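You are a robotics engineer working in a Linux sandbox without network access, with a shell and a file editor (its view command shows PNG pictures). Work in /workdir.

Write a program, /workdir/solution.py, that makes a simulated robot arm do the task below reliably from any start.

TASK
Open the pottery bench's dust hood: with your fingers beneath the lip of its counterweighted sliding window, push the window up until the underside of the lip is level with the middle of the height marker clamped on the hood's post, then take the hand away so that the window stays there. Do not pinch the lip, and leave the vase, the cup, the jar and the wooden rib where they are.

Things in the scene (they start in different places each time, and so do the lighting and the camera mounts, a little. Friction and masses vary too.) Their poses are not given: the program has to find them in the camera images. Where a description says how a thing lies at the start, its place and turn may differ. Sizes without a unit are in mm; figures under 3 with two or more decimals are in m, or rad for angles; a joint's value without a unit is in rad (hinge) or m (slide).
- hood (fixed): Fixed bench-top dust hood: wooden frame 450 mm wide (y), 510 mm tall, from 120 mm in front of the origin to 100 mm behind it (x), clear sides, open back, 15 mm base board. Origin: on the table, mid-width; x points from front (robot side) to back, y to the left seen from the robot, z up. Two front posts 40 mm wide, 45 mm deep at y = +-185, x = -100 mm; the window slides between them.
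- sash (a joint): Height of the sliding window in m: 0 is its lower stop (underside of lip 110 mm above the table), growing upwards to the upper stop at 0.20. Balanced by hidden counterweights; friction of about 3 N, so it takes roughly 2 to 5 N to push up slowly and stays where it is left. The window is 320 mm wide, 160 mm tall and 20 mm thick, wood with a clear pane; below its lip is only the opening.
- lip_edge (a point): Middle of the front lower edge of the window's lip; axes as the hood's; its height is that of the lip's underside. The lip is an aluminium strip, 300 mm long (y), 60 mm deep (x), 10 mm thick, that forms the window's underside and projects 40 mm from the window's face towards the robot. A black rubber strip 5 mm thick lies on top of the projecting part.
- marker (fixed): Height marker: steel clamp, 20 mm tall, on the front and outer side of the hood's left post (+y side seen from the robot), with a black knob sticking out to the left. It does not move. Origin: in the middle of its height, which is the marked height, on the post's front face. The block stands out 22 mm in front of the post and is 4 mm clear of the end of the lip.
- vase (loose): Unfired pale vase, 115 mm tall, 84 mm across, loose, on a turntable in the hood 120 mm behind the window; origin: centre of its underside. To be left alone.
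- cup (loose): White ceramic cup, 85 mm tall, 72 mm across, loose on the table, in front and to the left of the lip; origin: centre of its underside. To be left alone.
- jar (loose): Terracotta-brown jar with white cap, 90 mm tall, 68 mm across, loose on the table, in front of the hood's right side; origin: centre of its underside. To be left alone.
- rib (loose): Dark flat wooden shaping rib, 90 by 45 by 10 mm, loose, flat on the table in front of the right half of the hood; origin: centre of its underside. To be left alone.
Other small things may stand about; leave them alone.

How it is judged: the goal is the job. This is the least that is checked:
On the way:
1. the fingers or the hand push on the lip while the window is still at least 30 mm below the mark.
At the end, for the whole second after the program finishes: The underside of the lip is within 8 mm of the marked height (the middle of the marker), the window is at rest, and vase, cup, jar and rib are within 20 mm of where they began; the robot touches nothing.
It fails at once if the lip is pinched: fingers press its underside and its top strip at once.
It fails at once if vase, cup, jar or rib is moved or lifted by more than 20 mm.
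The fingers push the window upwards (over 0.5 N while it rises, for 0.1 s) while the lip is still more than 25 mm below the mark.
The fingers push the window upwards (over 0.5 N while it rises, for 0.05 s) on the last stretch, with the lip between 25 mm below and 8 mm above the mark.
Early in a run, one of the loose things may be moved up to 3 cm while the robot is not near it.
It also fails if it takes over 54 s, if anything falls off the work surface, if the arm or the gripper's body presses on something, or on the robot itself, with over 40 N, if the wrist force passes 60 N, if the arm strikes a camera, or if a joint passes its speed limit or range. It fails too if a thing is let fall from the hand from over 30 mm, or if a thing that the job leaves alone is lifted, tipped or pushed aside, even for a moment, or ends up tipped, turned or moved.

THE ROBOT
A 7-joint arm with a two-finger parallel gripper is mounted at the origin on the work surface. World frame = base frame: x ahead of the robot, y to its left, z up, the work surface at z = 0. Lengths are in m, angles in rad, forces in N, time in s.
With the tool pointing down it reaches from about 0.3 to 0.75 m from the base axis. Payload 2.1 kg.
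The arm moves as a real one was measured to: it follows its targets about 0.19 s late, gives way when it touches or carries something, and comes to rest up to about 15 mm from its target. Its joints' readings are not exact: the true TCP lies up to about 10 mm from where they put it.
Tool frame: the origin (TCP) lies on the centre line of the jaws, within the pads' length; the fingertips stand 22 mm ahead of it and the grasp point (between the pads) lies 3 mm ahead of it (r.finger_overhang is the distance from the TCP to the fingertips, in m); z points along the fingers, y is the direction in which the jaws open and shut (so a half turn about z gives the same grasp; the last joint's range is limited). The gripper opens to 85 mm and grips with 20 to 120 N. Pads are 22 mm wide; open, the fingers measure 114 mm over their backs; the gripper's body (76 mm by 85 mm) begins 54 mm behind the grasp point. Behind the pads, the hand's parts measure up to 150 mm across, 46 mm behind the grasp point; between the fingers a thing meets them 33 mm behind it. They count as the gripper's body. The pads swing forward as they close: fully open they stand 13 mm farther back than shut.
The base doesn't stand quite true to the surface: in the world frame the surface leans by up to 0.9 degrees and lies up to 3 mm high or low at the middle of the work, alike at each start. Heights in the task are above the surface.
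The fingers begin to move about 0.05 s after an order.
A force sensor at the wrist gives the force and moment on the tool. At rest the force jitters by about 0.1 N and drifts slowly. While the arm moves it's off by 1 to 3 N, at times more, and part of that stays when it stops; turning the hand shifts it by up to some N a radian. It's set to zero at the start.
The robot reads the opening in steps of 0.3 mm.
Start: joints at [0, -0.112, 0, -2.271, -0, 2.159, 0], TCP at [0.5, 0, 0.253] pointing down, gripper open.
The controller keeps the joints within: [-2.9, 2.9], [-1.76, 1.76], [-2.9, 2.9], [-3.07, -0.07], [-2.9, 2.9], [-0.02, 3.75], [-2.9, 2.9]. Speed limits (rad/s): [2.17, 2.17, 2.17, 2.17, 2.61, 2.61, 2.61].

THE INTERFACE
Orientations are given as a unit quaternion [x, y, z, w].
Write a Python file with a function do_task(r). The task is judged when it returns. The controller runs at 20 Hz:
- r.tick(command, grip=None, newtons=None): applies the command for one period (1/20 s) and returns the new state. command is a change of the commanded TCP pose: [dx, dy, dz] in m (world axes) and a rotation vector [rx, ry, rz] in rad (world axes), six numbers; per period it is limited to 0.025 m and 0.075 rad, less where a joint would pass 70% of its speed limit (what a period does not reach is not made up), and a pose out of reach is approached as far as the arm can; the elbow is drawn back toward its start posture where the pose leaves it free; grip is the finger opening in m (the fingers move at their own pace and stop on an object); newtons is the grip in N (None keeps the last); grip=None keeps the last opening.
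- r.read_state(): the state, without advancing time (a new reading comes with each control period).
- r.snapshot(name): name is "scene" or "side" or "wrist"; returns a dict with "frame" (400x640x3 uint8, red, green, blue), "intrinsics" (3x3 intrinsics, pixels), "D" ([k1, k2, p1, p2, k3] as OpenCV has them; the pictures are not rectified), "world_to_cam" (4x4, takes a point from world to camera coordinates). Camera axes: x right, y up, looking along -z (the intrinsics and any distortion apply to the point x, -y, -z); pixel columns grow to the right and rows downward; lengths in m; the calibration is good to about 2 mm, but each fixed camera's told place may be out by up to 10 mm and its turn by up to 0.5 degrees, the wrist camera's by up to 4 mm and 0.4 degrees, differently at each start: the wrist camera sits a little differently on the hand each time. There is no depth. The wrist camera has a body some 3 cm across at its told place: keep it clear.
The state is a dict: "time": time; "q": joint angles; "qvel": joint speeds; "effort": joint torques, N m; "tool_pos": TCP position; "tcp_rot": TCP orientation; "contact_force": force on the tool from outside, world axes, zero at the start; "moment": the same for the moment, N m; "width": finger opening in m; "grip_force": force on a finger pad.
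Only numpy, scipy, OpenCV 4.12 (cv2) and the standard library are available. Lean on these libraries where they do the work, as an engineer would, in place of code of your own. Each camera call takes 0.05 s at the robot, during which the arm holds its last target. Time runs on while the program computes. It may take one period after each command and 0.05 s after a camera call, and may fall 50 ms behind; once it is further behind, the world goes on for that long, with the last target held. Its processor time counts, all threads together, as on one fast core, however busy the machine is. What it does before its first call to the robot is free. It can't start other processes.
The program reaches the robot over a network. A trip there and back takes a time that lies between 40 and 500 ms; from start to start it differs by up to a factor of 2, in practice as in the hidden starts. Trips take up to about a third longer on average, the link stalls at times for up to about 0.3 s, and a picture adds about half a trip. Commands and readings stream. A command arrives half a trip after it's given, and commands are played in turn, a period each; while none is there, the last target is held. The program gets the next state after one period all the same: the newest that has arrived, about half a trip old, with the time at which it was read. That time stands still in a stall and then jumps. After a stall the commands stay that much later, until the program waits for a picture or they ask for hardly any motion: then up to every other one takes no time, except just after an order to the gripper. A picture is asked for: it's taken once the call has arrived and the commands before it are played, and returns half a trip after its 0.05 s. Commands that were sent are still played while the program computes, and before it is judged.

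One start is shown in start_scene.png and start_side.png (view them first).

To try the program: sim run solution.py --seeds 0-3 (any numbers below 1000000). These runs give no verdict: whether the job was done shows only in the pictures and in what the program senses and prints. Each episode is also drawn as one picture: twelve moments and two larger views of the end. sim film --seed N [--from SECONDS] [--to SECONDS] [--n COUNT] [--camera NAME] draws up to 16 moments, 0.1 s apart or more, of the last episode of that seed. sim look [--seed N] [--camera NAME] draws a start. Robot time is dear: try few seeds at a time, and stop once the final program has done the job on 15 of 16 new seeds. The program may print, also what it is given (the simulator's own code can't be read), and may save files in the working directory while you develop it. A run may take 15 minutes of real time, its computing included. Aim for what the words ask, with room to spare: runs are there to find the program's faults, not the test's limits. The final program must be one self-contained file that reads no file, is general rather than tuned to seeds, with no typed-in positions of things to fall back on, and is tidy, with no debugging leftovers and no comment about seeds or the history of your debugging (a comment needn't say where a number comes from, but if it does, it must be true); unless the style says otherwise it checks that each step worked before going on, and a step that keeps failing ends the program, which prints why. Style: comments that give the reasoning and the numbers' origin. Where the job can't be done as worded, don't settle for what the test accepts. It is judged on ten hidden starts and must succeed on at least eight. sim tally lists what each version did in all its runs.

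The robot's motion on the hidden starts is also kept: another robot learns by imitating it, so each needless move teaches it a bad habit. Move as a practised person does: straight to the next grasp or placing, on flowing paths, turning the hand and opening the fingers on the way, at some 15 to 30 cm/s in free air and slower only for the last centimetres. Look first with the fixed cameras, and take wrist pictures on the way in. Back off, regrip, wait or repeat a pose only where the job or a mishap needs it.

View /workdir/start_scene.png

View /workdir/start_side.png

```bash
cd /workdir; ls -la; sim --help; sim run --help; sim look --help; sim film --help; nproc; python3 -c "import numpy, scipy, cv2; print(numpy.__version__, scipy.__version__, cv2.__version__)"
```

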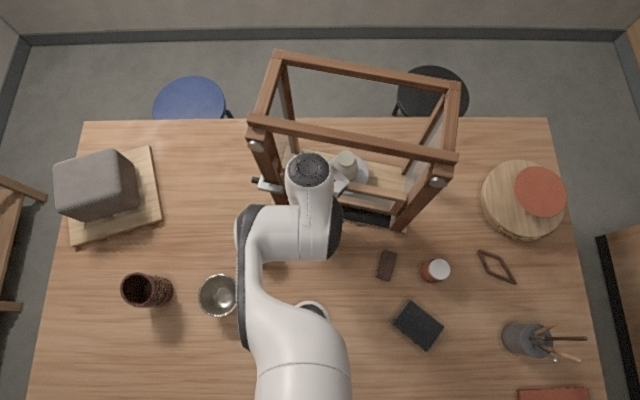

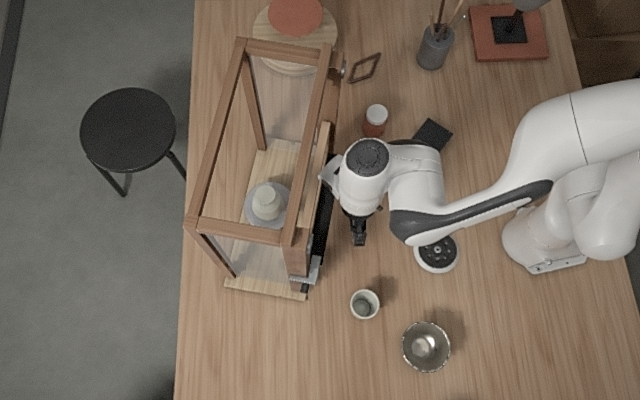

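```text
total 680
drwxr-xr-x  3 agent agent   4096 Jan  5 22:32 .
drwxr-xr-x 23 root  root    4096 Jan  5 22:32 ..
drwxr-xr-x  2 agent agent   4096 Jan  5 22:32 pics
-rw-r--r--  1 agent agent 328777 Jan  1  1970 start_scene.png
-rw-r--r--  1 agent agent 350017 Jan  1  1970 start_side.png
usage: sim [-h] {run,look,film,tally} ...

positional arguments:
  {run,look,film,tally}

options:
  -h, --help            show this help message and exit
usage: sim run [-h] [--seeds SEEDS] [--film] program

positional arguments:
  program

options:
  -h, --help     show this help message and exit
  --seeds SEEDS
  --film
usage: sim look [-h] [--seed SEED] [--camera CAMERA]

options:
  -h, --help       show this help message and exit
  --seed SEED
  --camera CAMERA
usage: sim film [-h] [--seed SEED] [--from START] [--to STOP] [--n N]
                [--camera CAMERA]

options:
  -h, --help       show this help message and exit
  --seed SEED
  --from START
  --to STOP
  --n N
  --camera CAMERA
4
2.3.5 1.16.1 4.12.0
```

```bash
cd /workdir; mkdir -p dev; cat > dev/grab.py <<'E'
import numpy as np, pickle, time, os
def do_task(r):
    s=r.read_state()
    d={n:r.snapshot(n) for n in ("scene","side","wrist")}
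    d['state']=s
    np.set_printoptions(precision=4,suppress=True)
    print(s, r.finger_overhang, [a for a in dir(r) if not a.startswith('_')])
    for n in ("scene","side","wrist"):
        print(n,d[n].keys(),d[n]['intrinsics'],d[n]['D'],np.linalg.inv(d[n]['world_to_cam']),sep='\n')
    print(r.read_state()['time'])
    pickle.dump(d,open('grab_%d.pkl'%int(abs(d['scene']['world_to_cam'][0][3])*1e6),'wb'))
E
sim run dev/grab.py --seeds 0-1; sim look --seed 2; sim look --seed 2 --camera wrist; ls . pics
```

```text
seed 0: ran (1.82 s)
  peaks (forces smoothed over 0.04 s; joint_speed as a share of its limit): {'wrist_N': 0.09, 'joint_speed': 0.0}
  printed:
    {'time': 0.0, 'q': array([-0.    , -0.112 ,  0.    , -2.2698, -0.    ,  2.1594,  0.    ]), 'qvel': array([-0.0008, -0.0006, -0.0009, -0.0002,  0.0002,  0.0014,  0.0001]), 'effort': array([  0.2937, -26.0027,   0.2984,  22.1907,   0.5759,   2.3668,
             0.0164]), 'tool_pos': array([0.5005, 0.    , 0.254 ]), 'tcp_rot': array([ 1.    , -0.    ,  0.0008,  0.    ]), 'contact_force': array([0., 0., 0.]), 'moment': array([-0.002 , -0.0013, -0.0031]), 'grip_force': 0.0, 'width': 0.085525} 0.022 ['MotionError', 'finger_overhang', 'read_state', 'snapshot', 'tick']
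    scene
    dict_keys(['frame', 'intrinsics', 'D', 'world_to_cam'])
    [[347.6333   0.     322.7243]
     [  0.     347.6333 199.7956]
     [  0.       0.       1.    ]]
    [-0.0397  0.      0.      0.      0.    ]
    [[-0.0016  0.9515 -0.3075  0.2602]
     [-1.      0.001   0.0083 -0.0245]
     [ 0.0082  0.3075  0.9515  1.1226]
     [ 0.      0.      0.      1.    ]]
    side
    dict_keys(['frame', 'intrinsics', 'D', 'world_to_cam'])
    [[484.5238   0.     313.6833]
     [  0.     484.5238 204.9148]
     [  0.       0.       1.    ]]
    [0.0482 0.     0.     0.     0.    ]
    [[-0.9993 -0.0283  0.0233  0.6113]
     [ 0.0344 -0.9427  0.3319  0.346 ]
     [ 0.0126  0.3325  0.943   1.2769]
     [ 0.      0.      0.      1.    ]]
    wrist
    dict_keys(['frame', 'intrinsics', 'D', 'world_to_cam'])
    [[361.4087   0.     322.3541]
     [  0.     361.4087 197.104 ]
     [  0.       0.       1.    ]]
    [-0.072  0.     0.     0.     0.   ]
    [[ 0.0003 -0.9483 -0.3173  0.4191]
     [ 1.      0.0003 -0.0001  0.011 ]
     [ 0.0002 -0.3173  0.9483  0.3746]
     [ 0.      0.      0.      1.    ]]
    0.4833
seed 1: ran (1.66 s)
  peaks (forces smoothed over 0.04 s; joint_speed as a share of its limit): {'wrist_N': 0.09, 'joint_speed': 0.0}
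  printed:
    {'time': 0.0, 'q': array([ 0.    , -0.112 ,  0.    , -2.2698,  0.    ,  2.1594, -0.    ]), 'qvel': array([-0.0007, -0.0004,  0.0004,  0.0005,  0.0003,  0.0009,  0.0003]), 'effort': array([  0.3016, -25.9445,   0.3264,  22.26  ,   0.6277,   2.3892,
             0.0155]), 'tool_pos': array([0.5005, 0.    , 0.254 ]), 'tcp_rot': array([ 1.    ,  0.    ,  0.0008, -0.    ]), 'contact_force': array([0., 0., 0.]), 'moment': array([ 0.003 , -0.0069,  0.0021]), 'grip_force': 0.0, 'width': 0.085525} 0.022 ['MotionError', 'finger_overhang', 'read_state', 'snapshot', 'tick']
    scene
    dict_keys(['frame', 'intrinsics', 'D', 'world_to_cam'])
    [[347.6333   0.     322.7243]
     [  0.     347.6333 199.7956]
     [  0.       0.       1.    ]]
    [-0.0397  0.      0.      0.      0.    ]
    [[ 0.1145  0.9403 -0.3206  0.2647]
     [-0.9934  0.1119 -0.0266 -0.0453]
     [ 0.0108  0.3215  0.9468  1.0806]
     [ 0.      0.      0.      1.    ]]
    side
    dict_keys(['frame', 'intrinsics', 'D', 'world_to_cam'])
    [[484.5238   0.     313.6833]
     [  0.     484.5238 204.9148]
     [  0.       0.       1.    ]]
    [0.0482 0.     0.     0.     0.    ]
    [[-0.9963 -0.0825  0.024   0.611 ]
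     [ 0.0858 -0.9393  0.3321  0.3601]
     [-0.0048  0.3329  0.9429  1.2916]
     [ 0.      0.      0.      1.    ]]
    wrist
    dict_keys(['frame', 'intrinsics', 'D', 'world_to_cam'])
    [[361.4087   0.     322.3541]
     [  0.     361.4087 197.104 ]
     [  0.       0.       1.    ]]
    [-0.072  0.     0.     0.     0.   ]
    [[ 0.0003 -0.9483 -0.3173  0.4191]
     [ 1.      0.0003 -0.0001  0.011 ]
     [ 0.0002 -0.3173  0.9483  0.3746]
     [ 0.      0.      0.      1.    ]]
    0.3333
2 run
picture: /workdir/pics/look_1.png
picture: /workdir/pics/look_2.png
.:
dev
grab_33233.pkl
grab_87017.pkl
pics
start_scene.png
start_side.png

pics:
look_1.png
look_2.png
```

```bash
cd /workdir; mv grab_*.pkl dev/; cat > dev/v.py <<'E'
import pickle,cv2,numpy as np,glob
rows=[]
for f in sorted(glob.glob('dev/grab_*.pkl')):
    d=pickle.load(open(f,'rb'))
    rows.append(np.hstack([d[n]['frame'][...,::-1] for n in ('scene','side','wrist')]))
cv2.imwrite('dev/a.png',np.vstack(rows))
E
python3 dev/v.py
```

View /workdir/dev/a.png

View /workdir/pics/look_1.png

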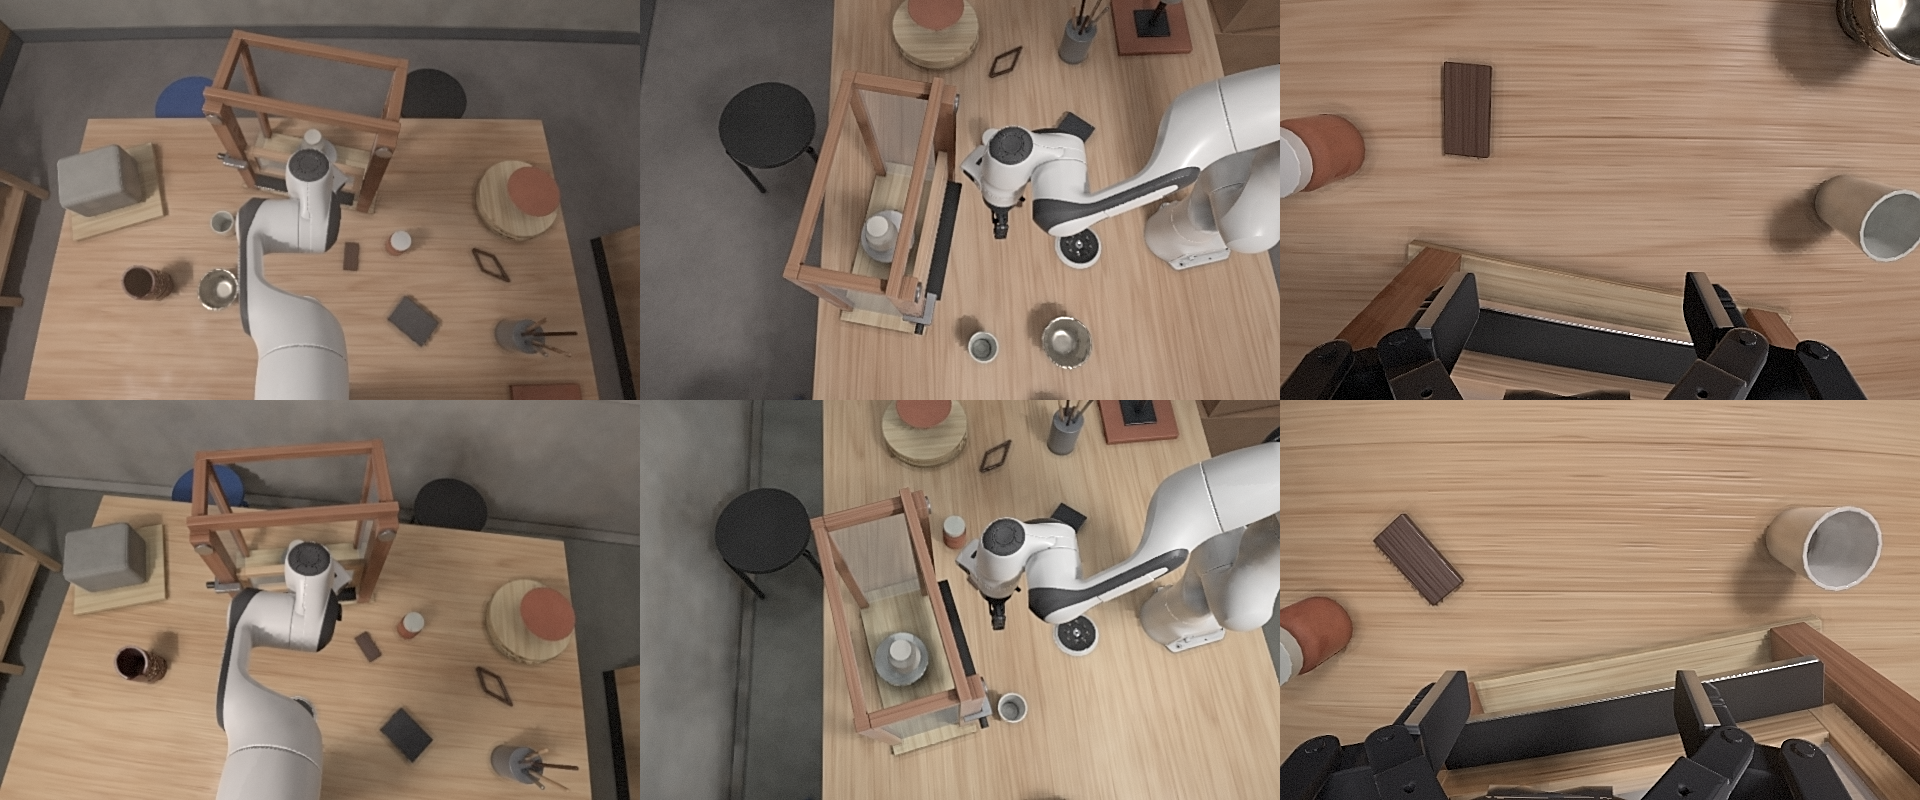

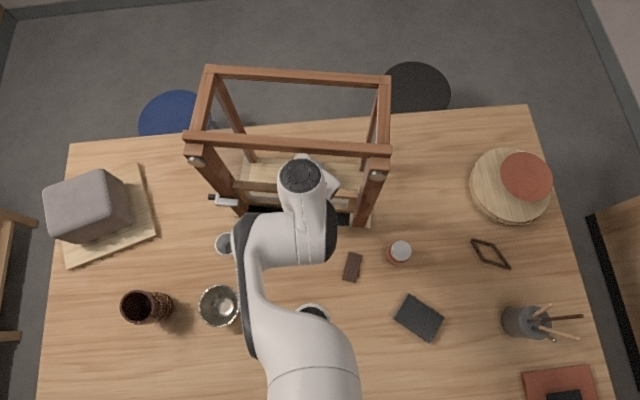

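```bash
cd /workdir; cat > dev/kin.py <<'E'
import numpy as np
from scipy.optimize import least_squares
from scipy.spatial.transform import Rotation as R
DH=[(0,.333,0),(0,0,-np.pi/2),(0,.316,np.pi/2),(.0825,0,np.pi/2),(-.0825,.384,-np.pi/2),(0,0,np.pi/2),(.088,0,np.pi/2)]
def fk(q,L=0.0,all=False):
    T=np.eye(4);o=[]
    for (a,d,al),t in zip(DH,q):
        ca,sa,c,s=np.cos(al),np.sin(al),np.cos(t),np.sin(t)
        T=T@np.array([[c,-s,0,a],[s*ca,c*ca,-sa,-d*sa],[s*sa,c*sa,ca,d*ca],[0,0,0,1]]);o.append(T[:3,3])
    T=T.copy();T[:3,3]+=T[:3,2]*(.107+L)
    return (T,o) if all else T
q0=np.array([0,-.112,0,-2.2698,0,2.1594,0])
L=fk(q0)[2,3]-.254
if __name__=='__main__':
  np.set_printoptions(precision=3,suppress=True)
  print(fk(q0),L)
  for th in (45,40,35,30):
    for x,z in ((.46,.25),(.5,.25),(.5,.1),(.54,.1),(.58,.1),(.62,.1),(.56,.2),(.56,.29)):
        def f(v):
            T=fk([0,v[0],0,v[1],0,v[2],0],L)
            return [T[0,3]-x,T[2,3]-z,T[2,2]+np.sin(np.radians(th))]
        v=least_squares(f,[0,-2.6,3.4]).x
        print(th,x,z,v,fk([0,v[0],0,v[1],0,v[2],0],L,True)[1][5])
E
python3 dev/kin.py
cat > dev/v.py <<'E'
import pickle,cv2,numpy as np,glob
rows=[]
for f in sorted(glob.glob('dev/grab_*.pkl')):
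    d=pickle.load(open(f,'rb'))
    a=d['scene']['frame'][10:290,160:440,::-1];b=d['side']['frame'][70:350,130:410,::-1]
    rows.append(cv2.resize(np.hstack([a,b]),None,fx=3,fy=3,interpolation=cv2.INTER_CUBIC))
cv2.imwrite('dev/a.png',np.vstack(rows))
E
python3 dev/v.py
```

View /workdir/dev/a.png

```text
[[ 1.    -0.     0.002  0.5  ]
 [-0.    -1.    -0.    -0.   ]
 [ 0.002  0.    -1.     0.405]
 [ 0.     0.     0.     1.   ]] 0.1513859754498184
45 0.46 0.25 [-0.428 -3.019  3.377] [ 0.215 -0.     0.37 ]
45 0.5 0.25 [-0.289 -2.898  3.394] [ 0.255 -0.     0.37 ]
45 0.5 0.1 [ 0.326 -2.833  3.945] [ 0.255 -0.     0.22 ]
45 0.54 0.1 [ 0.364 -2.717  3.867] [ 0.295 -0.     0.22 ]
45 0.58 0.1 [ 0.41  -2.597  3.792] [ 0.335 -0.     0.22 ]
45 0.62 0.1 [ 0.462 -2.471  3.718] [ 0.375 -0.     0.22 ]
45 0.56 0.2 [ 0.039 -2.719  3.543] [ 0.315 -0.     0.32 ]
45 0.56 0.29 [-0.221 -2.69   3.254] [ 0.315 -0.     0.41 ]
40 0.46 0.25 [-0.37  -3.057  3.56 ] [ 0.205 -0.     0.349]
40 0.5 0.25 [-0.239 -2.934  3.568] [ 0.245 -0.     0.349]
40 0.5 0.1 [ 0.414 -2.83   4.117] [ 0.245 -0.     0.199]
40 0.54 0.1 [ 0.439 -2.718  4.03 ] [ 0.285 -0.     0.199]
40 0.58 0.1 [ 0.475 -2.601  3.948] [ 0.325 -0.     0.199]
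40 0.62 0.1 [ 0.518 -2.478  3.869] [ 0.365 -0.     0.199]
40 0.56 0.2 [ 0.092 -2.744  3.709] [ 0.305 -0.     0.299]
40 0.56 0.29 [-0.193 -2.734  3.414] [ 0.305 -0.     0.389]
35 0.46 0.25 [-0.286 -3.081  3.756] [ 0.198 -0.     0.326]
35 0.5 0.25 [-0.168 -2.959  3.751] [ 0.238 -0.     0.326]
35 0.5 0.1 [ 0.509 -2.814  4.283] [ 0.238 -0.     0.176]
35 0.54 0.1 [ 0.522 -2.707  4.188] [ 0.278 -0.     0.176]
35 0.58 0.1 [ 0.547 -2.593  4.1  ] [ 0.318 -0.     0.176]
35 0.62 0.1 [ 0.582 -2.473  4.015] [ 0.358 -0.     0.176]
35 0.56 0.2 [ 0.159 -2.757  3.876] [ 0.298 -0.     0.276]
35 0.56 0.29 [-0.149 -2.768  3.579] [ 0.298 -0.     0.366]
30 0.46 0.25 [-0.177 -3.092  3.962] [ 0.192 -0.     0.303]
30 0.5 0.25 [-0.08  -2.971  3.938] [ 0.232 -0.     0.303]
30 0.5 0.1 [ 0.607 -2.786  4.441] [ 0.232 -0.     0.153]
30 0.54 0.1 [ 0.609 -2.684  4.34 ] [ 0.272 -0.     0.153]
30 0.58 0.1 [ 0.625 -2.574  4.246] [ 0.312 -0.     0.153]
30 0.62 0.1 [ 0.652 -2.457  4.156] [ 0.352 -0.     0.153]
30 0.56 0.2 [ 0.237 -2.758  4.042] [ 0.292 -0.     0.253]
30 0.56 0.29 [-0.09  -2.791  3.748] [ 0.292 -0.     0.343]
```

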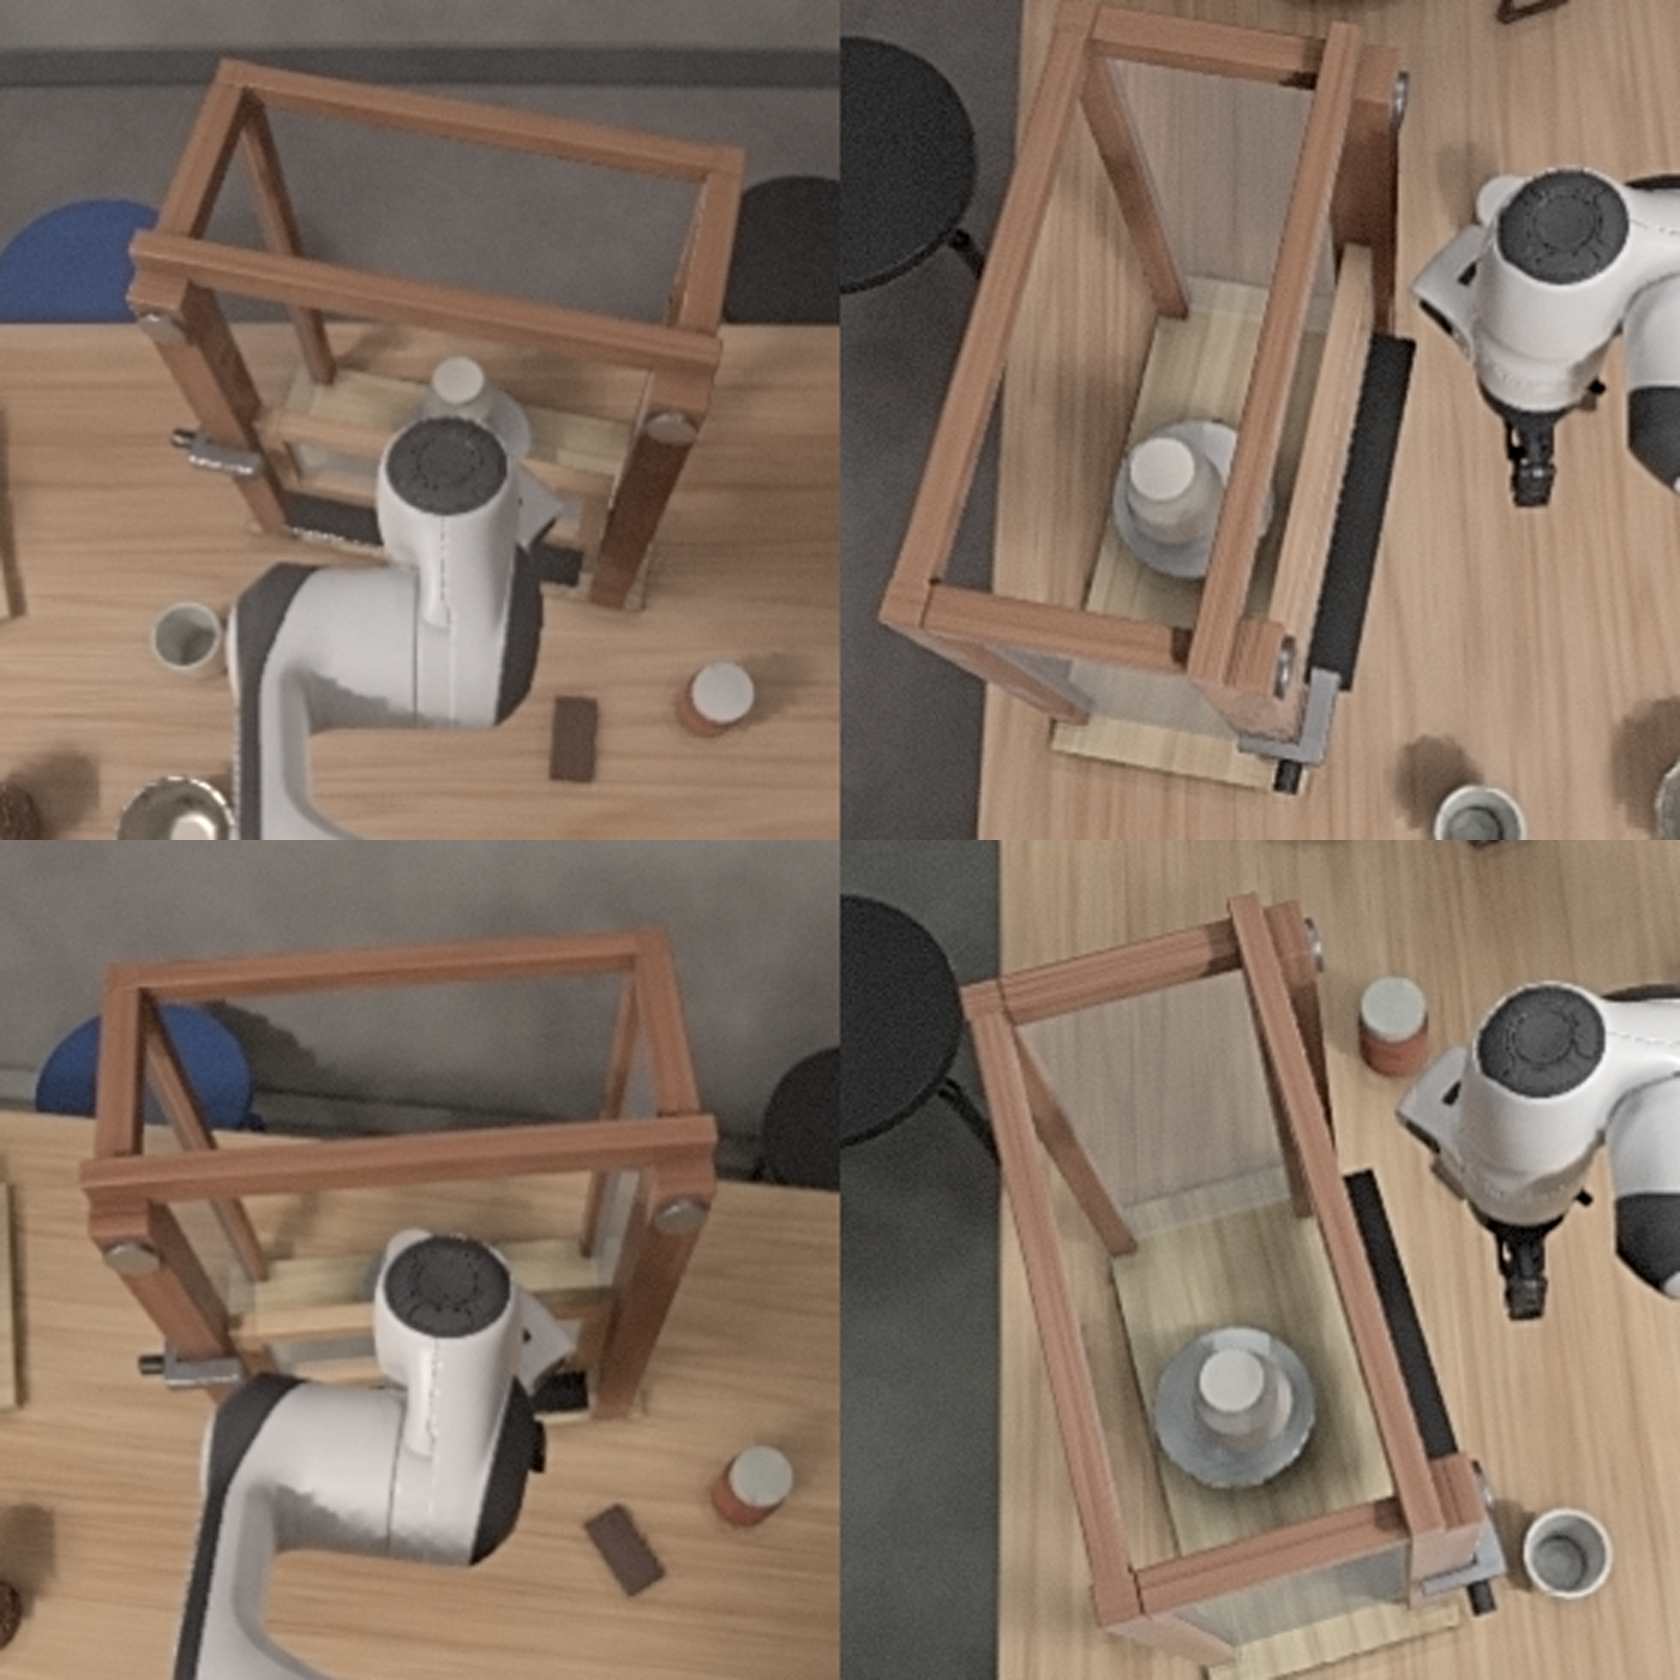

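```bash
cd /workdir; cat > dev/tri.py <<'E'
import pickle,cv2,numpy as np,glob
np.set_printoptions(precision=4,suppress=True)
def ray(s,uv):
    n=cv2.undistortPoints(np.array([[uv]],float),np.array(s['intrinsics']),np.array(s['D']))[0,0]
    T=np.linalg.inv(s['world_to_cam']);d=T[:3,:3]@[n[0],-n[1],-1];return T[:3,3],d/np.linalg.norm(d)
def tri(rs):
    A=sum(np.eye(3)-np.outer(d,d) for o,d in rs);b=sum((np.eye(3)-np.outer(d,d))@o for o,d in rs);p=np.linalg.solve(A,b)
    return p,max(np.linalg.norm(np.cross(p-o,d)) for o,d in rs)
if __name__=='__main__':
  P=[dict(BL=((222,60),(884,618)),BR=((745,150),(1060,5)),FLb=((135,232),(1190,680)),FLf=((132,250),(1222,685)),FRb=((720,340),(1333,24)),FRf=((718,360),(1360,28)),lipR=((580,585),(1415,340)),mR=((258,462),(1340,673)),mL=((188,450),(1325,762)),knob=((175,437),(1287,792)),postL=((130,297),(1272,695))),
   dict(BL=((108,968),(1100,1625)),BR=((665,928),(962,988)),FLb=((82,1162),(1415,1535)),FLf=((82,1185),(1445,1530)),FRb=((714,1115),(1228,900)),FRf=((716,1138),(1255,894)),lipR=((587,1408),(1372,1170)),mL=((165,1378),(1505,1572)),knob=((140,1364),(1485,1612)))]
  for f,pp in zip(sorted(glob.glob('dev/grab_*.pkl')),P):
    d=pickle.load(open(f,'rb'));W={}
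    for k,(a,b) in pp.items():
        W[k]=tri([ray(d['scene'],((a[0]+.5)/3-.5+160,(a[1]%840+.5)/3-.5+10)),ray(d['side'],((b[0]-840+.5)/3-.5+130,(b[1]%840+.5)/3-.5+70))])
    y=W['BL'][0]-W['BR'][0]+W['FLb'][0]-W['FRb'][0];yaw=np.arctan2(-y[0],y[1]);c,s=np.cos(yaw),np.sin(yaw);Rm=np.array([[c,-s,0],[s,c,0],[0,0,1]])
    o=(W['BL'][0]+W['BR'][0])/2-Rm@[.1,0,0];o[2]=0
    print(f,o,np.degrees(yaw))
    for k in W: print(k,W[k][0],Rm.T@(W[k][0]-o),round(W[k][1],4))
E
python3 dev/tri.py; for s in 3 4 5 6 7 8 9 10 11; do sim look --seed $s; done; python3 - <<'E'
import cv2,numpy as np
im=[cv2.resize(cv2.imread(f'/workdir/pics/look_{i}.png')[20:320,140:480],None,fx=1.8,fy=1.8,interpolation=cv2.INTER_CUBIC) for i in range(3,12)]
cv2.imwrite('/workdir/dev/a.png',np.vstack([np.hstack(im[i:i+3]) for i in (0,3,6)]))
E
```

View /workdir/dev/a.png

```text
dev/grab_33233.pkl [ 0.7381 -0.0009  0.    ] -11.379063477631293
BL [0.8746 0.178  0.4868] [0.0986 0.2023 0.4868] 0.0045
BR [ 0.7976 -0.2192  0.4781] [ 0.1014 -0.2023  0.4781] 0.0057
FLb [0.7065 0.2208 0.5035] [-0.0747  0.2111  0.5035] 0.0039
FLf [0.6909 0.2226 0.5028] [-0.0904  0.2098  0.5028] 0.0055
FRb [ 0.6222 -0.1834  0.5013] [-0.0776 -0.2018  0.5013] 0.004
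FRf [ 0.6059 -0.1801  0.5023] [-0.0942 -0.2018  0.5023] 0.0047
lipR [ 0.5638 -0.1209  0.1271] [-0.1472 -0.152   0.1271] 0.004
mR [0.6338 0.1795 0.2654] [-0.1378  0.1563  0.2654] 0.007
mL [0.6442 0.2407 0.2708] [-0.1397  0.2183  0.2708] 0.0055
knob [0.6695 0.2592 0.2479] [-0.1186  0.2414  0.2479] 0.0031
postL [0.6654 0.2265 0.4844] [-0.1161  0.2086  0.4844] 0.0049
dev/grab_87017.pkl [0.7046 0.0634 0.    ] 11.202981734634324
BL [0.7645 0.278  0.486 ] [0.1004 0.1989 0.486 ] 0.0007
BR [ 0.8409 -0.1123  0.4935] [ 0.0996 -0.1989  0.4935] 0.0004
FLb [0.5935 0.2473 0.5065] [-0.0733  0.202   0.5065] 0.0008
FLf [0.5778 0.2451 0.504 ] [-0.0891  0.2028  0.504 ] 0.0017
FRb [ 0.673  -0.1496  0.5124] [-0.0724 -0.2028  0.5124] 0.0002
FRf [ 0.6559 -0.1517  0.5128] [-0.0896 -0.2016  0.5128] 0.0001
lipR [ 0.5929 -0.1107  0.1511] [-0.1434 -0.1491  0.1511] 0.0002
mL [0.5302 0.2447 0.2821] [-0.1358  0.2117  0.2821] 0.0017
knob [0.5446 0.2702 0.2727] [-0.1168  0.2339  0.2727] 0.0002
picture: /workdir/pics/look_3.png
picture: /workdir/pics/look_4.png
picture: /workdir/pics/look_5.png
picture: /workdir/pics/look_6.png
picture: /workdir/pics/look_7.png
picture: /workdir/pics/look_8.png
picture: /workdir/pics/look_9.png
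picture: /workdir/pics/look_10.png
picture: /workdir/pics/look_11.png
```

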